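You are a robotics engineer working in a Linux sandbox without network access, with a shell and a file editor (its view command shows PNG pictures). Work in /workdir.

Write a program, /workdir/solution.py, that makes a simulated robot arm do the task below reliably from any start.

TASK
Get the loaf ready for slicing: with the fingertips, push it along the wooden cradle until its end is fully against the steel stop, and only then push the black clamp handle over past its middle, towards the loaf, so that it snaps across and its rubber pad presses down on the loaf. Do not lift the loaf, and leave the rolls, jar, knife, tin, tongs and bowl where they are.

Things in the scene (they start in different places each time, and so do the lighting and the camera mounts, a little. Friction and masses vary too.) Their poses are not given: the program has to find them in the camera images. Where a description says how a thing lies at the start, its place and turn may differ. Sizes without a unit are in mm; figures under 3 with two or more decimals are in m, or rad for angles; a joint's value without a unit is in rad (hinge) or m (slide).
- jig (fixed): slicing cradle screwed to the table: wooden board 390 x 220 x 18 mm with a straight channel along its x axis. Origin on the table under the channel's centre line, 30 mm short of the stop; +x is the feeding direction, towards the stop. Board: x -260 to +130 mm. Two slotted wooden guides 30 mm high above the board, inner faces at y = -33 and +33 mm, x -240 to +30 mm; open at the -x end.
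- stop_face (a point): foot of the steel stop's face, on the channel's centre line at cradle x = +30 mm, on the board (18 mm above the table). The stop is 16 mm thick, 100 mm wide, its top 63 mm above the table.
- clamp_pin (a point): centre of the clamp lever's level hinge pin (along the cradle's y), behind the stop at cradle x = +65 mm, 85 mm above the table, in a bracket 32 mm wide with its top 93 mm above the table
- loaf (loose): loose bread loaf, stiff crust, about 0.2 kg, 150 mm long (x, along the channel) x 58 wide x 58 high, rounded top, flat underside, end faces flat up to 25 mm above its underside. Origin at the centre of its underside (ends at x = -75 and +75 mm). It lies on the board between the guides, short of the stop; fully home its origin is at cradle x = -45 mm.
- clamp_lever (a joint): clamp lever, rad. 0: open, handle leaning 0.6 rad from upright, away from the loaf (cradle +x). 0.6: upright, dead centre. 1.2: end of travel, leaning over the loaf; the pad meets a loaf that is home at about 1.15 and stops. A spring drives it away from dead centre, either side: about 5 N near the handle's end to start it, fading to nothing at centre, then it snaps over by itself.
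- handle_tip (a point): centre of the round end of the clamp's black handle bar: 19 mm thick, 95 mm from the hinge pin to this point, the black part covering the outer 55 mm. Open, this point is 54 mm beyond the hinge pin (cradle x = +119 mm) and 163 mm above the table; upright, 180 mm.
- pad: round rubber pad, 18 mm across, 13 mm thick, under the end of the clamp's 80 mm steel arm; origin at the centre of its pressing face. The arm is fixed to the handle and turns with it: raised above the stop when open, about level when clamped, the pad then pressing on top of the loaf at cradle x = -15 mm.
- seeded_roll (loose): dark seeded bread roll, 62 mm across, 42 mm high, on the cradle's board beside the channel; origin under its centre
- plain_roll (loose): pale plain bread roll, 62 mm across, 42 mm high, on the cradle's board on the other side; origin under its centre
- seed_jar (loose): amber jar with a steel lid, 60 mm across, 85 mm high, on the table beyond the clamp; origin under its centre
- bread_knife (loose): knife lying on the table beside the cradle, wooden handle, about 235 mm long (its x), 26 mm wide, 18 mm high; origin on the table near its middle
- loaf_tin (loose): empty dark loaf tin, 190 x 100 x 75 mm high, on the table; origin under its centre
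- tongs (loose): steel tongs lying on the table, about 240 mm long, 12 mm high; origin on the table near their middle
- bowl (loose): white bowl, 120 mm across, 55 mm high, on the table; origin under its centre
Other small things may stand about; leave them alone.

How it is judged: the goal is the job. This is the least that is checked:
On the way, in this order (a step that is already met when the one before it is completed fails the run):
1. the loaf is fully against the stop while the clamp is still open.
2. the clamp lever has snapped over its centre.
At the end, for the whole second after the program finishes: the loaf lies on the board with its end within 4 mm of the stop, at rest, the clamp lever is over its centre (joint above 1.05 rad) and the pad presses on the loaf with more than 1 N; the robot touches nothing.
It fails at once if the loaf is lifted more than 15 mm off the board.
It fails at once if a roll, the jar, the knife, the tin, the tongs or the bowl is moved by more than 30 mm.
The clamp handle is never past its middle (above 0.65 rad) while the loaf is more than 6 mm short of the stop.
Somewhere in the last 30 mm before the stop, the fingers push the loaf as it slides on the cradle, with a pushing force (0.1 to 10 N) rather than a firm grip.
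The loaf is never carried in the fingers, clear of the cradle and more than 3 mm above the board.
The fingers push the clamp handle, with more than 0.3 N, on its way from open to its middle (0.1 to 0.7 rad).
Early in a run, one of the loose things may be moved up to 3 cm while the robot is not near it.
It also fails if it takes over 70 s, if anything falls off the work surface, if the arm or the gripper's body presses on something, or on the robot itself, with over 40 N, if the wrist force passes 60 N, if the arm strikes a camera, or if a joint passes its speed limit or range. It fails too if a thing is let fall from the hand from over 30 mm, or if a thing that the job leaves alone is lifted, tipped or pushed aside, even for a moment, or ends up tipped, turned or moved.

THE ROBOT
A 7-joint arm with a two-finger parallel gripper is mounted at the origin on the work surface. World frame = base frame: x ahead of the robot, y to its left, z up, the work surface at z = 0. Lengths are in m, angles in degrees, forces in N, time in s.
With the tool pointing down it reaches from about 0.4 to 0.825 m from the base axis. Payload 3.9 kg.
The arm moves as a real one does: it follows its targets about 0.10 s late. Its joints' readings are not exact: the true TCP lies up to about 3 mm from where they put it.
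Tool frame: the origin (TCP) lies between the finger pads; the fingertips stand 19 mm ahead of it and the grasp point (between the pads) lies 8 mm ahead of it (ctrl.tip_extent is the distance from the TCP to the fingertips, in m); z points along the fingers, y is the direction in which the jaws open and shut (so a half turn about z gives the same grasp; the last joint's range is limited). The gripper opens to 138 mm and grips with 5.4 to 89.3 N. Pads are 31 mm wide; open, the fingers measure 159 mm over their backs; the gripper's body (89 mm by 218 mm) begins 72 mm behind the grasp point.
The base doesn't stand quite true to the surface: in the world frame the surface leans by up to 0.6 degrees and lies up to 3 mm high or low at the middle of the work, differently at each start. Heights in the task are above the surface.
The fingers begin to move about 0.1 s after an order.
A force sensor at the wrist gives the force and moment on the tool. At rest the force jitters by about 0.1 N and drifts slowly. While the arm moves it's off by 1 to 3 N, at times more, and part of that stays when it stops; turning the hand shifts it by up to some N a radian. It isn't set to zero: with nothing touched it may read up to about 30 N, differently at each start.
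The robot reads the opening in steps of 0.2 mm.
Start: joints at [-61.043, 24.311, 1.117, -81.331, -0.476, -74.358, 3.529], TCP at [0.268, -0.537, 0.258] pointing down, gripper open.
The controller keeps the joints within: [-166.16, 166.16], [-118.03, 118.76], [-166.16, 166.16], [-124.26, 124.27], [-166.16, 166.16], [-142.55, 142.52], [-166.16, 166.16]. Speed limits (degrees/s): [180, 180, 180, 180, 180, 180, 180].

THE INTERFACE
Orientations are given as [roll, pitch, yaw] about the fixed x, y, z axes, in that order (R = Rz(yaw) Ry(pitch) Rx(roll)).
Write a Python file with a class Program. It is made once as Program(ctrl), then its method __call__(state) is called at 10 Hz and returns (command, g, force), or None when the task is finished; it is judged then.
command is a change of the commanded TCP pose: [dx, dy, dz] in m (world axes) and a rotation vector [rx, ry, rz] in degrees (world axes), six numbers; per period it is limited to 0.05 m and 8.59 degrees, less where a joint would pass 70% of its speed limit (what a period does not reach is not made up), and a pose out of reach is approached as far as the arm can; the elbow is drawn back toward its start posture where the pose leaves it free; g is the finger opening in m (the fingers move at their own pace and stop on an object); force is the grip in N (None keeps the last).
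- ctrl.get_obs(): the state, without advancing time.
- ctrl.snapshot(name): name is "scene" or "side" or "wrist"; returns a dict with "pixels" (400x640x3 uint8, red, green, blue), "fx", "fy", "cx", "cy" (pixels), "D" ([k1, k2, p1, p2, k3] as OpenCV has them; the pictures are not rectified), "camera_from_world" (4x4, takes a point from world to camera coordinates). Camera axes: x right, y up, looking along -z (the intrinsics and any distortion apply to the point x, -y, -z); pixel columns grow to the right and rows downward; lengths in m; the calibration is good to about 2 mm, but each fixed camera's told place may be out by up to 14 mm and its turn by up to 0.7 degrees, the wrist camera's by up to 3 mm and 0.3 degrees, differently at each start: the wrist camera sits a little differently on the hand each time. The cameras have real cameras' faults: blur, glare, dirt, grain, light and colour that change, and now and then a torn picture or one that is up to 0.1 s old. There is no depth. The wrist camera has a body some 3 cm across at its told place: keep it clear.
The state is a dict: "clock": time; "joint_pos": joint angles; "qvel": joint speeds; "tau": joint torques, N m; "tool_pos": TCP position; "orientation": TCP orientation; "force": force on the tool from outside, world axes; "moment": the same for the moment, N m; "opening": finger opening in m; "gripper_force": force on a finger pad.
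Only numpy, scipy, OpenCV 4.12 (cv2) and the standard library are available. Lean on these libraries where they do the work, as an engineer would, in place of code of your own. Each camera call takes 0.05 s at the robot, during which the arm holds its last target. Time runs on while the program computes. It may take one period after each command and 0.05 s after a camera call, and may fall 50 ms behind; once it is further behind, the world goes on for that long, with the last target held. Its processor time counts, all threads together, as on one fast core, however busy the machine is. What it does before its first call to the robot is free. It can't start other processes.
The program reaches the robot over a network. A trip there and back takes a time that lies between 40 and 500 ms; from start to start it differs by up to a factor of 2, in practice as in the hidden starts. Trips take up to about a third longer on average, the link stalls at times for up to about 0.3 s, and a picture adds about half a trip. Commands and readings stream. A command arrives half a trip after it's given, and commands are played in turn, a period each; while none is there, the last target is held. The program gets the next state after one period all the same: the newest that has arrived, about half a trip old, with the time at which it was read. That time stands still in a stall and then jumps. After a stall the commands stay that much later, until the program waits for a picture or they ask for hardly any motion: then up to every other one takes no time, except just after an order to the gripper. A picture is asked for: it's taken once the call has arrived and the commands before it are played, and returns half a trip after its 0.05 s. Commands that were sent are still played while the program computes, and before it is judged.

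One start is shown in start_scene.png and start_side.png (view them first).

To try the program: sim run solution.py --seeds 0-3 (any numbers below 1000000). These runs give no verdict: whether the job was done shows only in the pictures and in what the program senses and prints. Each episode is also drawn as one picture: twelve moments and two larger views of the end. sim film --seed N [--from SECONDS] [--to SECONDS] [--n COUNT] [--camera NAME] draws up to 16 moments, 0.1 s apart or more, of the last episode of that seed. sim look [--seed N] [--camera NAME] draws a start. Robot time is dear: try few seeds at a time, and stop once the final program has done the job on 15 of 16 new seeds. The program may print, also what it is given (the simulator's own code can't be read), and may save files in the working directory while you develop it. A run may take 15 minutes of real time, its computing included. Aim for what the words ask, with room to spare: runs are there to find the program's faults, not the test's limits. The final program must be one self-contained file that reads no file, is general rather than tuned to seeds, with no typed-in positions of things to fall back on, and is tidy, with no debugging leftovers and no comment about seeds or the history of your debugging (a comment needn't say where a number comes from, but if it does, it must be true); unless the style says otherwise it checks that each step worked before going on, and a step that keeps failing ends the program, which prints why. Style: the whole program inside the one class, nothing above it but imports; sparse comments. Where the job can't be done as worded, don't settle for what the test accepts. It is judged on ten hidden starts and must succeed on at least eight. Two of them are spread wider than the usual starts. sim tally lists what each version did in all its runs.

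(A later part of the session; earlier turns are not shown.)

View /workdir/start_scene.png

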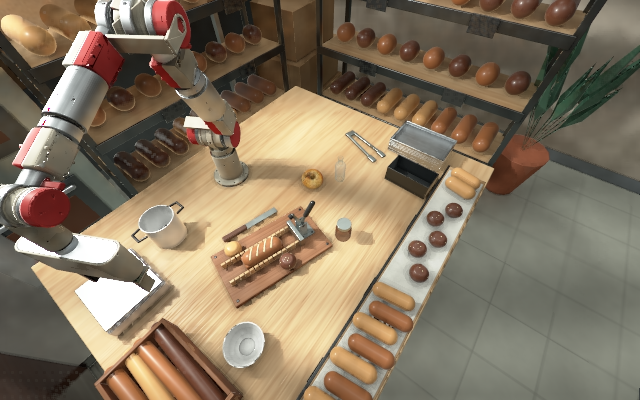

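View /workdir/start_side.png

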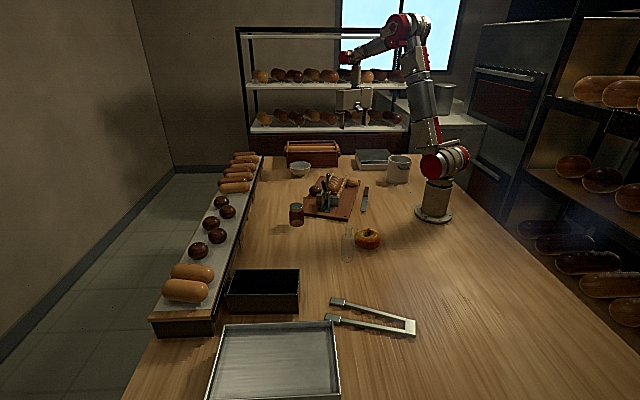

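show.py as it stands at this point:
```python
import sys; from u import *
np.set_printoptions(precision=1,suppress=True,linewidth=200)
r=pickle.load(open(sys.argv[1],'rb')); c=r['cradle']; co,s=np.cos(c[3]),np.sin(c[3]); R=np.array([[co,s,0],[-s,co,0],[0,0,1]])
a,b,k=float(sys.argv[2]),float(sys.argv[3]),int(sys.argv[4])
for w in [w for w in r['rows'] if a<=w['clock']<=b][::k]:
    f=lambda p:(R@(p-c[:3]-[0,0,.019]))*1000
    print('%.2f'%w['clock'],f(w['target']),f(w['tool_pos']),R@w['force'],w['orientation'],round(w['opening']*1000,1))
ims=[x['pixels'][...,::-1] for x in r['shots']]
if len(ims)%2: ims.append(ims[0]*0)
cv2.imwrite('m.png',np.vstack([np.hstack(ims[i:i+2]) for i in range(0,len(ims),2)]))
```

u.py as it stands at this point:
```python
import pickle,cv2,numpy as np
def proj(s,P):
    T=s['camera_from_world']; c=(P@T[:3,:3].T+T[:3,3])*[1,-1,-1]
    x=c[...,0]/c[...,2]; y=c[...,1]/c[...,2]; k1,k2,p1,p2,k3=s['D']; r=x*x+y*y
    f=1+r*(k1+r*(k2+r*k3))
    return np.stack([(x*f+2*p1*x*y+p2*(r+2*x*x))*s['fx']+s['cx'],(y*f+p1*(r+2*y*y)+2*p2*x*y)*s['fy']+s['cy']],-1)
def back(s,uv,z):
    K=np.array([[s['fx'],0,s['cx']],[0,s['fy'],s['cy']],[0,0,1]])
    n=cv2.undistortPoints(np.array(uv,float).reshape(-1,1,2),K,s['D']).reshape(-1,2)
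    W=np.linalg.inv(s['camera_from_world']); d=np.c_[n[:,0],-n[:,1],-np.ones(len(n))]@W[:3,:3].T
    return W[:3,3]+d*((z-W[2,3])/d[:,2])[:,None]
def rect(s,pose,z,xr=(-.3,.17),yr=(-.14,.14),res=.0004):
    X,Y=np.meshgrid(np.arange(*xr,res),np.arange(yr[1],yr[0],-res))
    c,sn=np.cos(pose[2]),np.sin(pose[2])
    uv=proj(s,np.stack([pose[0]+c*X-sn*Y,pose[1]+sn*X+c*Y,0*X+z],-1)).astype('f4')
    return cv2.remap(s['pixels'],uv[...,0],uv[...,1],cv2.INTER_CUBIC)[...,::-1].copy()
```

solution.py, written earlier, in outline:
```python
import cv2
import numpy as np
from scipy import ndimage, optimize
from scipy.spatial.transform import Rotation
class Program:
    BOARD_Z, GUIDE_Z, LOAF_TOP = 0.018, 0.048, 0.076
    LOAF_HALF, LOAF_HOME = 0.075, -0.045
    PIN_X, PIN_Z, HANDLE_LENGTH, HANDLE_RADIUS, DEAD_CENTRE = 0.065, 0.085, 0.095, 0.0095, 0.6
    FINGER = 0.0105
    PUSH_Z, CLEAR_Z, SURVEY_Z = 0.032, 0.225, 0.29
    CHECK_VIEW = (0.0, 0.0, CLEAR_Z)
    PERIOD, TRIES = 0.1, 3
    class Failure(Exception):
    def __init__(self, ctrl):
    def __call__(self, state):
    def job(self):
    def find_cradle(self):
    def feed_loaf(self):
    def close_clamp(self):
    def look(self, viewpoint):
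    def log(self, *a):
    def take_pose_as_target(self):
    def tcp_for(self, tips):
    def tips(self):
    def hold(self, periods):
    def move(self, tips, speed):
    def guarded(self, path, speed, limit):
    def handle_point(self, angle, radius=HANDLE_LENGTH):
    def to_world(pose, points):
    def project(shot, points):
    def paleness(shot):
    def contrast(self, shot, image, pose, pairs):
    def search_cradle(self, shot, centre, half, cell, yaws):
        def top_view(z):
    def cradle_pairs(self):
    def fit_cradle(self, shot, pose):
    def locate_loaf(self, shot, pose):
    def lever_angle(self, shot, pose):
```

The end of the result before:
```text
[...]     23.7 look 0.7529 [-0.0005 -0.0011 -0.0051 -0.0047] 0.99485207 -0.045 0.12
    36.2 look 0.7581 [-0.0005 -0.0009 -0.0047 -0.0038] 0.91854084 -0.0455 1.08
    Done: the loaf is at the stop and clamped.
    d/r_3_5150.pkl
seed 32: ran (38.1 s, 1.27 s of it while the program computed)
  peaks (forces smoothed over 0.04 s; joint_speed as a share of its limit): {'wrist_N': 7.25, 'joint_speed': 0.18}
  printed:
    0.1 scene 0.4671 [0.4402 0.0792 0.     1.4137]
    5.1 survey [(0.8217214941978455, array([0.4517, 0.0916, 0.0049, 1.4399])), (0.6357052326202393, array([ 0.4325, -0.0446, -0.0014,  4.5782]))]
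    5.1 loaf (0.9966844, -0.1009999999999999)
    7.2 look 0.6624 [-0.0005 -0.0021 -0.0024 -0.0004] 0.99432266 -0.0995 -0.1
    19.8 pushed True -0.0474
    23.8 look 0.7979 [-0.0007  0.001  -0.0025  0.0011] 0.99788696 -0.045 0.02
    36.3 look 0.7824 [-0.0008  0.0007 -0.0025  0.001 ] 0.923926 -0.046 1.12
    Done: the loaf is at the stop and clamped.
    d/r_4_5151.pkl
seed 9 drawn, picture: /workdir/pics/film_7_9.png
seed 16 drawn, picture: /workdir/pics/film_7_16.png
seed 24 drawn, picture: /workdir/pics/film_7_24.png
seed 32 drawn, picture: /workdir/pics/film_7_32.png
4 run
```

```bash
cd /workdir; python3 show.py d/r_6_5152.pkl 9 20 2; python3 -c "
import pickle,numpy as np
r=pickle.load(open('d/r_6_5152.pkl','rb'))
for w in r['rows'][100:180:10]: print(w['clock'],w['joint_pos'].round(1),w['tool_pos'],w['moment'])"
```

View /workdir/m.png

View /workdir/pics/film_7_16.png

```text
9.07 [-222.   -0.   91.] [-221.7    0.1  100.5] [ 1.3 -5.7  1.7] [-179.9    0.1   -6.3] 0.5
9.28 [-222.   -0.   91.] [-221.8    0.1   91.4] [ 0.6 -5.5  2. ] [-179.9    0.    -6.3] 0.5
9.48 [-222.   -0.   91.] [-221.7   -0.    91.1] [ 0.7 -5.3  2.5] [-180.    -0.    -6.3] 0.5
9.68 [-222.   -0.   91.] [-221.7    0.1   91. ] [ 0.7 -5.2  2.5] [-180.     0.    -6.3] 0.5
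9.88 [-222.   -0.   88.] [-221.7    0.3   90.8] [ 0.7 -5.4  2.7] [-179.9    0.    -6.3] 0.5
10.07 [-222.    -0.    82.2] [-221.7    0.5   90.7] [ 0.9 -4.9  2.9] [-179.9    0.    -6.3] 0.5
10.28 [-222.    -0.    76.3] [-221.8   -0.3   85.7] [ 0.8 -5.2  2.3] [-180.    -0.    -6.3] 0.5
10.47 [-222.    -0.    70.4] [-221.8   -0.1   79.9] [ 1.1 -5.3  2.4] [-180.     0.    -6.3] 0.5
10.68 [-222.    -0.    64.5] [-221.7   -0.    74. ] [ 0.7 -5.4  2.4] [-180.     0.    -6.3] 0.5
10.88 [-222.    -0.    58.6] [-221.7    0.    68.1] [ 0.8 -5.   2.9] [-180.     0.    -6.3] 0.5
11.07 [-222.    -0.    52.7] [-221.7    0.    62.2] [ 0.3 -5.1  2.3] [-180.     0.    -6.3] 0.5
11.28 [-222.    -0.    46.8] [-221.7    0.    56.3] [ 0.7 -5.2  2.5] [-180.     0.    -6.3] 0.5
11.48 [-222.    -0.    40.9] [-221.7    0.    50.2] [ 0.9 -5.3  2.1] [-180.     0.    -6.3] 0.5
11.68 [-222.   -0.   35.] [-221.7    0.    44.5] [ 0.6 -5.1  2.3] [-180.     0.    -6.3] 0.5
11.88 [-222.   -0.   32.] [-221.7    0.    38.6] [ 0.7 -5.6  2.5] [-180.     0.    -6.3] 0.5
12.07 [-222.   -0.   32.] [-221.7    0.1   33. ] [ 1.2 -5.1  2.4] [-180.     0.    -6.3] 0.5
12.28 [-222.   -0.   32.] [-221.7    0.1   31.9] [ 0.9 -5.   2.6] [-180.     0.    -6.3] 0.5
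12.47 [-222.   -0.   32.] [-221.7    0.2   32. ] [ 0.8 -5.1  2.6] [-180.     0.    -6.3] 0.5
12.68 [-219.5   -0.    32. ] [-221.7    0.2   32. ] [ 0.8 -5.1  2.5] [-180.     0.    -6.3] 0.5
12.88 [-214.5    0.    32. ] [-221.7    0.4   31.7] [ 0.6 -4.9  2.4] [-180.     0.    -6.3] 0.5
13.08 [-209.6    0.    32. ] [-217.2   -0.7   31.7] [ 0.5 -5.5  2.4] [-180.    -0.    -6.2] 0.5
13.28 [-204.6    0.    32. ] [-212.4    0.4   30.8] [ 0.7 -5.4  2.2] [-179.9    0.2   -6.3] 0.5
13.47 [-199.6    0.    32. ] [-207.8    0.7   30.3] [ 0.1 -5.3  3.2] [-180.     0.2   -6. ] 0.5
13.68 [-194.7    0.    32. ] [-202.2    0.5   31. ] [ 0.4 -5.1  2.3] [-179.9    0.1   -6.2] 0.5
13.88 [-189.7    0.    32. ] [-197.5    0.2   31.7] [ 0.3 -5.3  2.1] [-179.9    0.    -6.2] 0.5
14.07 [-184.7    0.    32. ] [-192.5    0.1   31.9] [ 0.2 -5.2  2.1] [-180.     0.    -6.3] 0.5
14.28 [-179.8    0.    32. ] [-187.6    0.1   32. ] [ 0.3 -5.2  1.9] [-180.     0.    -6.3] 0.5
14.48 [-174.8    0.    32. ] [-182.4    0.1   32. ] [ 0.4 -4.9  1.9] [-180.     0.    -6.3] 0.5
14.68 [-169.8    0.    32. ] [-177.6    0.    32. ] [ 0.4 -5.1  2. ] [-180.     0.    -6.3] 0.5
14.88 [-164.9    0.    32. ] [-172.5    0.1   32. ] [ 0.3 -5.4  2.2] [-180.     0.    -6.3] 0.5
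15.07 [-159.9    0.    32. ] [-167.7    0.1   32. ] [ 0.3 -5.3  2.3] [-180.     0.    -6.3] 0.5
15.28 [-154.9    0.    32. ] [-162.7    0.1   32. ] [ 0.4 -5.3  2.1] [-180.     0.    -6.3] 0.5
15.47 [-150.    0.   32.] [-157.8    0.1   32. ] [-0.1 -5.2  2.2] [-180.     0.    -6.3] 0.5
15.68 [-145.    0.   32.] [-152.6    0.1   32. ] [ 0.4 -5.1  2.4] [-180.     0.    -6.3] 0.5
15.88 [-142.5    0.    32. ] [-150.    -0.2   32.2] [-2.  -5.1  1.8] [179.8  -0.   -6.1] 0.5
16.08 [-142.5    0.    32. ] [-150.     0.5   32.8] [-3.5 -6.3  1.7] [179.6  -0.1  -6.8] 0.5
16.27 [-142.5    0.    32. ] [-150.     1.    32.7] [-6.8 -6.1  1.6] [179.6  -0.   -6.8] 0.5
16.48 [-142.5    0.    32. ] [-149.9    0.9   32.7] [-6.9 -6.2  1.7] [179.6  -0.   -6.8] 0.5
16.68 [-142.2    0.    32. ] [-149.9    0.8   32.8] [-7.5 -6.2  1.9] [179.6  -0.   -6.8] 0.5
16.88 [-141.5    0.    32. ] [-149.9    0.8   32.8] [-8.  -6.2  2. ] [179.6  -0.   -6.8] 0.5
17.07 [-140.8    0.    32. ] [-149.8    0.6   32.8] [-10.5  -6.5   1.8] [179.5  -0.1  -6.7] 0.5
17.28 [-157.8   -0.    32.9] [-149.8    0.4   32.9] [-13.   -6.6   1.9] [179.5  -0.1  -6.7] 0.5
17.48 [-157.8   -0.    32.9] [-149.7    0.4   32.9] [-14.1  -6.6   2.1] [179.5  -0.1  -6.7] 0.5
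17.68 [-157.8   -0.    32.9] [-149.8    0.5   32.9] [-10.3  -6.7   1.9] [179.5  -0.1  -6.7] 0.5
17.87 [-157.8   -0.    32.9] [-150.1    1.1   32.4] [-2.1 -5.3  1.7] [179.8  -0.1  -6.7] 0.5
18.07 [-157.8   -0.   160. ] [-150.2    1.2   31.9] [-1.5 -6.2  2.6] [-179.7    0.    -6.5] 0.5
18.28 [-157.8   -0.   160. ] [-153.     2.6   31.7] [ 0.7 -5.5  1.8] [-179.6    0.2   -6.4] 0.5
18.48 [-157.8   -0.   160. ] [-156.     1.5   36.8] [ 0.8 -5.1  2. ] [-179.8    0.2   -6.3] 0.5
18.68 [-157.8   -0.   160. ] [-157.9    0.6   54.8] [ 1.2 -5.3  2.1] [-179.9    0.1   -6.4] 0.5
18.87 [-157.8   -0.   160. ] [-157.8    0.4   77.6] [ 0.4 -5.1  2.3] [-179.9    0.    -6.4] 0.5
19.07 [-157.8   -0.   160. ] [-157.8    0.5  106.9] [ 0.8 -4.6  1.9] [-179.9    0.    -6.4] 0.5
19.28 [-157.8   -0.   160. ] [-157.8    0.6  133.9] [ 0.5 -5.   2.8] [-179.9   -0.    -6.4] 0.5
19.48 [  0.   0. 225.] [-157.8    0.3  152.3] [ 1.  -5.1  2.8] [-179.9   -0.    -6.4] 0.5
19.68 [  0.   0. 225.] [-157.8    0.3  159.5] [ 0.4 -5.3  2.6] [-180.     0.    -6.4] 0.5
19.88 [  0.   0. 225.] [-153.2    0.9  162.5] [-0.5 -4.7  2.1] [180.    0.1  -6.6] 0.5
11.575 [ -11.4   20.7   -4.9 -118.8    2.7  -40.6  -11.7] [ 0.40971656 -0.14610272  0.07305965] [-0.03136209 -0.16453846  0.07403214]
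12.5833 [ -11.2   22.3   -5.2 -119.5    3.2  -38.3  -12.2] [ 0.40957112 -0.14607303  0.05761683] [-0.04065814 -0.16700298  0.08508266]
13.575 [  -8.8   22.3   -5.4 -120.     3.4  -38.1  -10.4] [ 0.41077991 -0.12936502  0.05602279] [-0.11186259 -0.14881906  0.10213118]
14.575 [  -5.3   21.8   -5.6 -120.5    3.5  -37.9   -6.9] [ 0.41424619 -0.10475116  0.05758734] [-0.10005696 -0.14178811  0.09646651]
15.5833 [  -1.8   21.6   -5.7 -120.9    3.5  -37.7   -3.6] [ 0.41699567 -0.0798481   0.05758923] [-0.11630248 -0.15150091  0.08255758]
16.575 [-1.00e-01  2.15e+01 -6.50e+00 -1.21e+02  3.20e+00 -3.76e+01 -2.00e+00] [ 0.41671765 -0.07462673  0.05835419] [-1.67890104 -0.16777855  0.13198457]
17.575 [ 1.00e-01  2.15e+01 -6.60e+00 -1.21e+02  3.10e+00 -3.76e+01 -1.80e+00] [ 0.41718483 -0.07451304  0.0585002 ] [-2.91426267 -0.09336033  0.15602507]
18.575 [  -1.7   20.4   -6.3 -120.2    3.6  -39.8   -4. ] [ 0.41580319 -0.08204798  0.06965291] [-0.04945508 -0.15546932  0.09767872]
```

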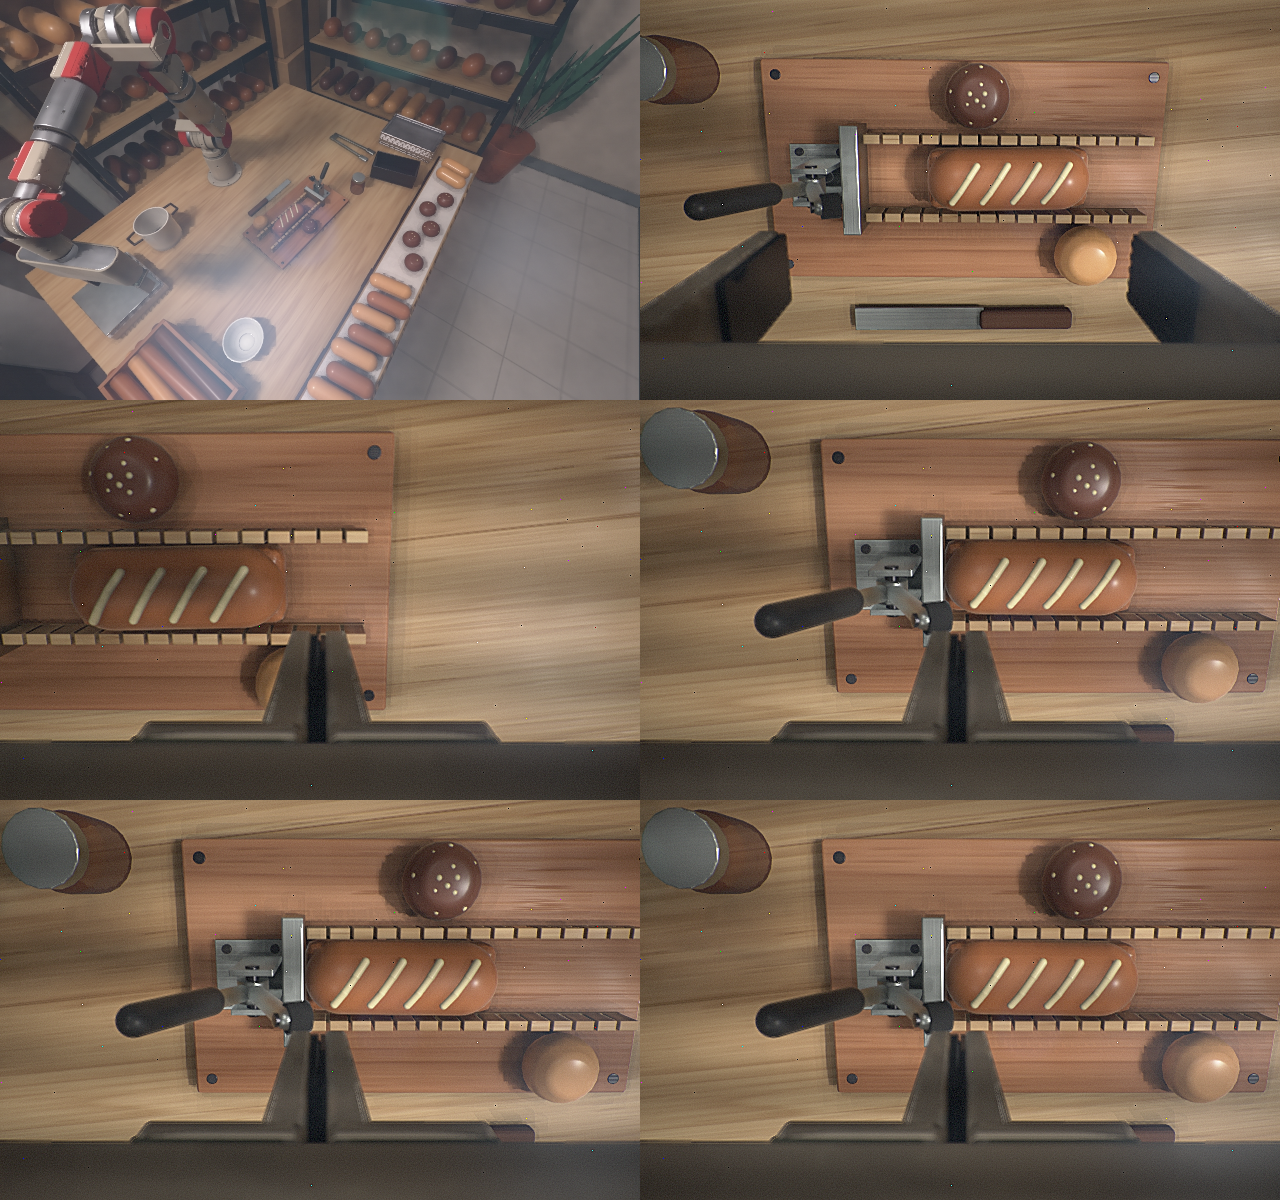

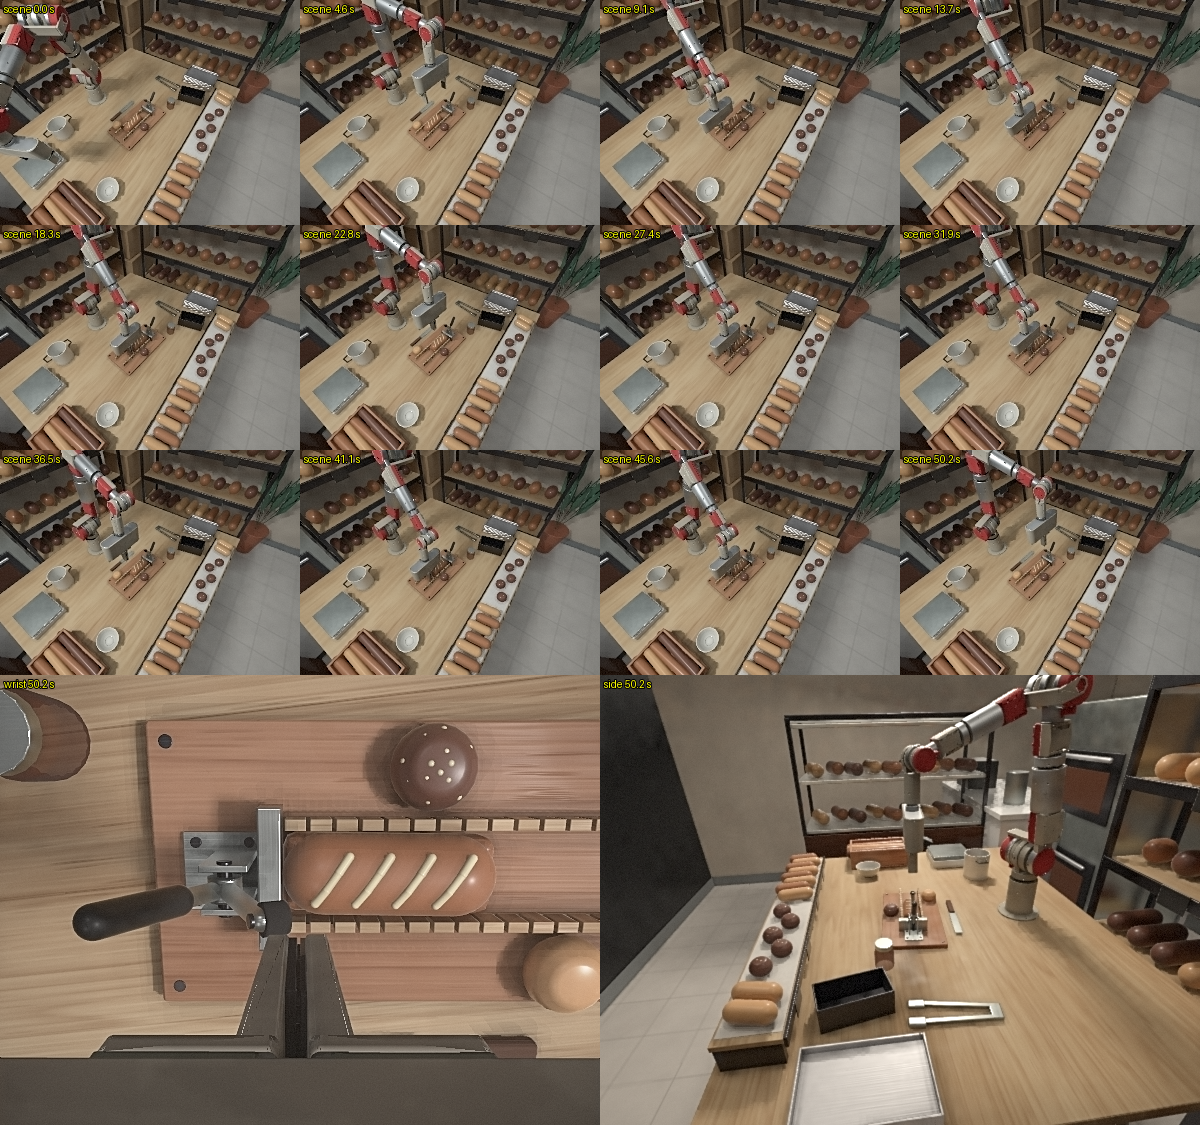

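```bash
cd /workdir; cat > t3.py <<'E'
from u import *; from solution import Program; import glob
np.set_printoptions(precision=1,suppress=True)
P=Program(None); ims=[]
for f in sorted(glob.glob('d/r_*')):
    r=pickle.load(open(f,'rb')); c=r['cradle']; s=[x for x in r['shots'] if x['name']=='wrist']
    fits=[P.fit_cradle(s[0],np.r_[P.to_world(c,[k*.018,0,0]),c[3]]) for k in (-2,-1,0,1,2)]
    print(f,[round(x[0],2) for x in fits]); c=max(fits,key=lambda x:x[0])[1]; print('  ',c*1000)
    for x in s[1:]:
        sc,p=P.fit_cradle(x,c); a=P.lever_angle(x,p)
        print('     %.2f'%sc,(p-c)*1000,'loaf %.1f'%(P.locate_loaf(x,p)[1]*1000),'lever %.2f %.2f | %.2f %.2f'%(a,P.lever_score(x,p,a),P.lever_score(x,p,0),P.lever_score(x,p,1.15)))
    for x,p in ((s[0],c),(s[-1],p)):
        im=cv2.resize(x['pixels'][...,::-1],None,fx=1.5,fy=1.5,interpolation=cv2.INTER_CUBIC)
        def poly(pts):
            uv=(P.project(x,P.to_world(p,np.array(pts)))+.5)*1.5-.5; cv2.polylines(im,[(uv*16).astype('i4')],True,(0,255,0),1,cv2.LINE_AA,4)
        def box(a,b,c_,d,z): poly([[a,c_,z],[b,c_,z],[b,d,z],[a,d,z]])
        box(-.26,.13,-.11,.11,.018); box(.03,.046,-.05,.05,.063)
        for k in range(0,15,2):
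            for sg in(-1,1): box(-.2385+k*.018,-.2235+k*.018,sg*.033,sg*.041,.048)
        poly([P.handle_point(0,0),P.handle_point(0)]);poly([P.handle_point(1.15,0),P.handle_point(1.15)])
        ims.append(im[:450])
cv2.imwrite('m.png',np.vstack([np.hstack(ims[i:i+2]) for i in range(2,len(ims),2)]))
E
python3 t3.py
```

View /workdir/m.png

```text
d/r_2_4223.pkl [np.float64(0.64), np.float64(0.69), np.float64(0.82), np.float64(0.7), np.float64(0.66)]
   [ 522.3  -12.8   -0.4 1882.3]
     0.65 [-1.  -1.6 -0.8  5.5] loaf -120.5 lever -0.10 0.00 | 0.00 0.00
     0.85 [-0.3 -0.3 -0.   1. ] loaf -44.5 lever 1.00 0.69 | 0.35 0.34
     0.37 [ 0.3  2.5  1.4 -0.4] loaf -45.0 lever 0.02 1.00 | 0.99 0.23
     0.59 [0.4 1.1 0.2 0. ] loaf -47.0 lever 1.14 0.96 | 0.05 0.96
     0.85 [-0.  -0.5 -0.1  1.6] loaf -44.5 lever 1.14 0.85 | 0.00 0.84
d/r_3_5150.pkl [np.float64(0.66), np.float64(0.71), np.float64(0.83), np.float64(0.72), np.float64(0.68)]
   [ 433.6   84.5    1.2 1576.7]
     0.67 [-0.6 -2.4 -0.6 -3.6] loaf -108.5 lever -0.10 0.00 | 0.00 0.00
     0.75 [-0.3 -0.8 -4.6 -4.5] loaf -45.5 lever 0.12 0.93 | 0.39 -0.01
     0.76 [-0.5 -0.8 -4.6 -4. ] loaf -45.5 lever 1.08 0.52 | -0.04 0.31
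d/r_4_5151.pkl [np.float64(0.65), np.float64(0.72), np.float64(0.82), np.float64(0.7), np.float64(0.64)]
   [ 451.7   91.6    4.9 1439.7]
     0.66 [-0.5 -2.1 -2.5 -0.4] loaf -99.0 lever -0.10 0.00 | 0.00 0.00
     0.80 [-0.6  1.  -2.3  0.7] loaf -45.0 lever 0.02 0.99 | 0.94 0.21
     0.78 [-0.8  0.7 -2.5  1.1] loaf -46.0 lever 1.12 0.75 | -0.12 0.63
d/r_5_5147.pkl [np.float64(0.53), np.float64(0.57), np.float64(0.65), np.float64(0.56), np.float64(0.5)]
   [ 566.7  116.3    1.8 1374.7]
     0.52 [-1.5 -0.8 -1.1  3.5] loaf -117.5 lever -0.10 0.00 | 0.00 0.00
     0.67 [-0.5  0.9 -1.7  2.1] loaf -43.5 lever 0.00 0.99 | 0.99 0.20
     0.63 [-0.3  0.8 -1.2  0.8] loaf -44.5 lever 1.10 0.90 | -0.14 0.75
d/r_6_5152.pkl [np.float64(0.69), np.float64(0.8), np.float64(0.71), np.float64(0.63), np.float64(0.59)]
   [ 432.1   56.7    6.2 1459.2]
     0.71 [-1.1 -2.2 -2.2  3.1] loaf -103.5 lever -0.10 0.00 | 0.00 0.00
     0.75 [-0.6  0.5 -0.7  3.4] loaf -45.0 lever 0.00 0.99 | 0.99 -0.12
     0.75 [-0.5  0.5 -0.6  2.7] loaf -45.0 lever 0.04 0.99 | 0.99 -0.07
     0.74 [-0.2  0.5 -0.5  1.1] loaf -45.0 lever 0.04 0.99 | 0.99 0.04
```

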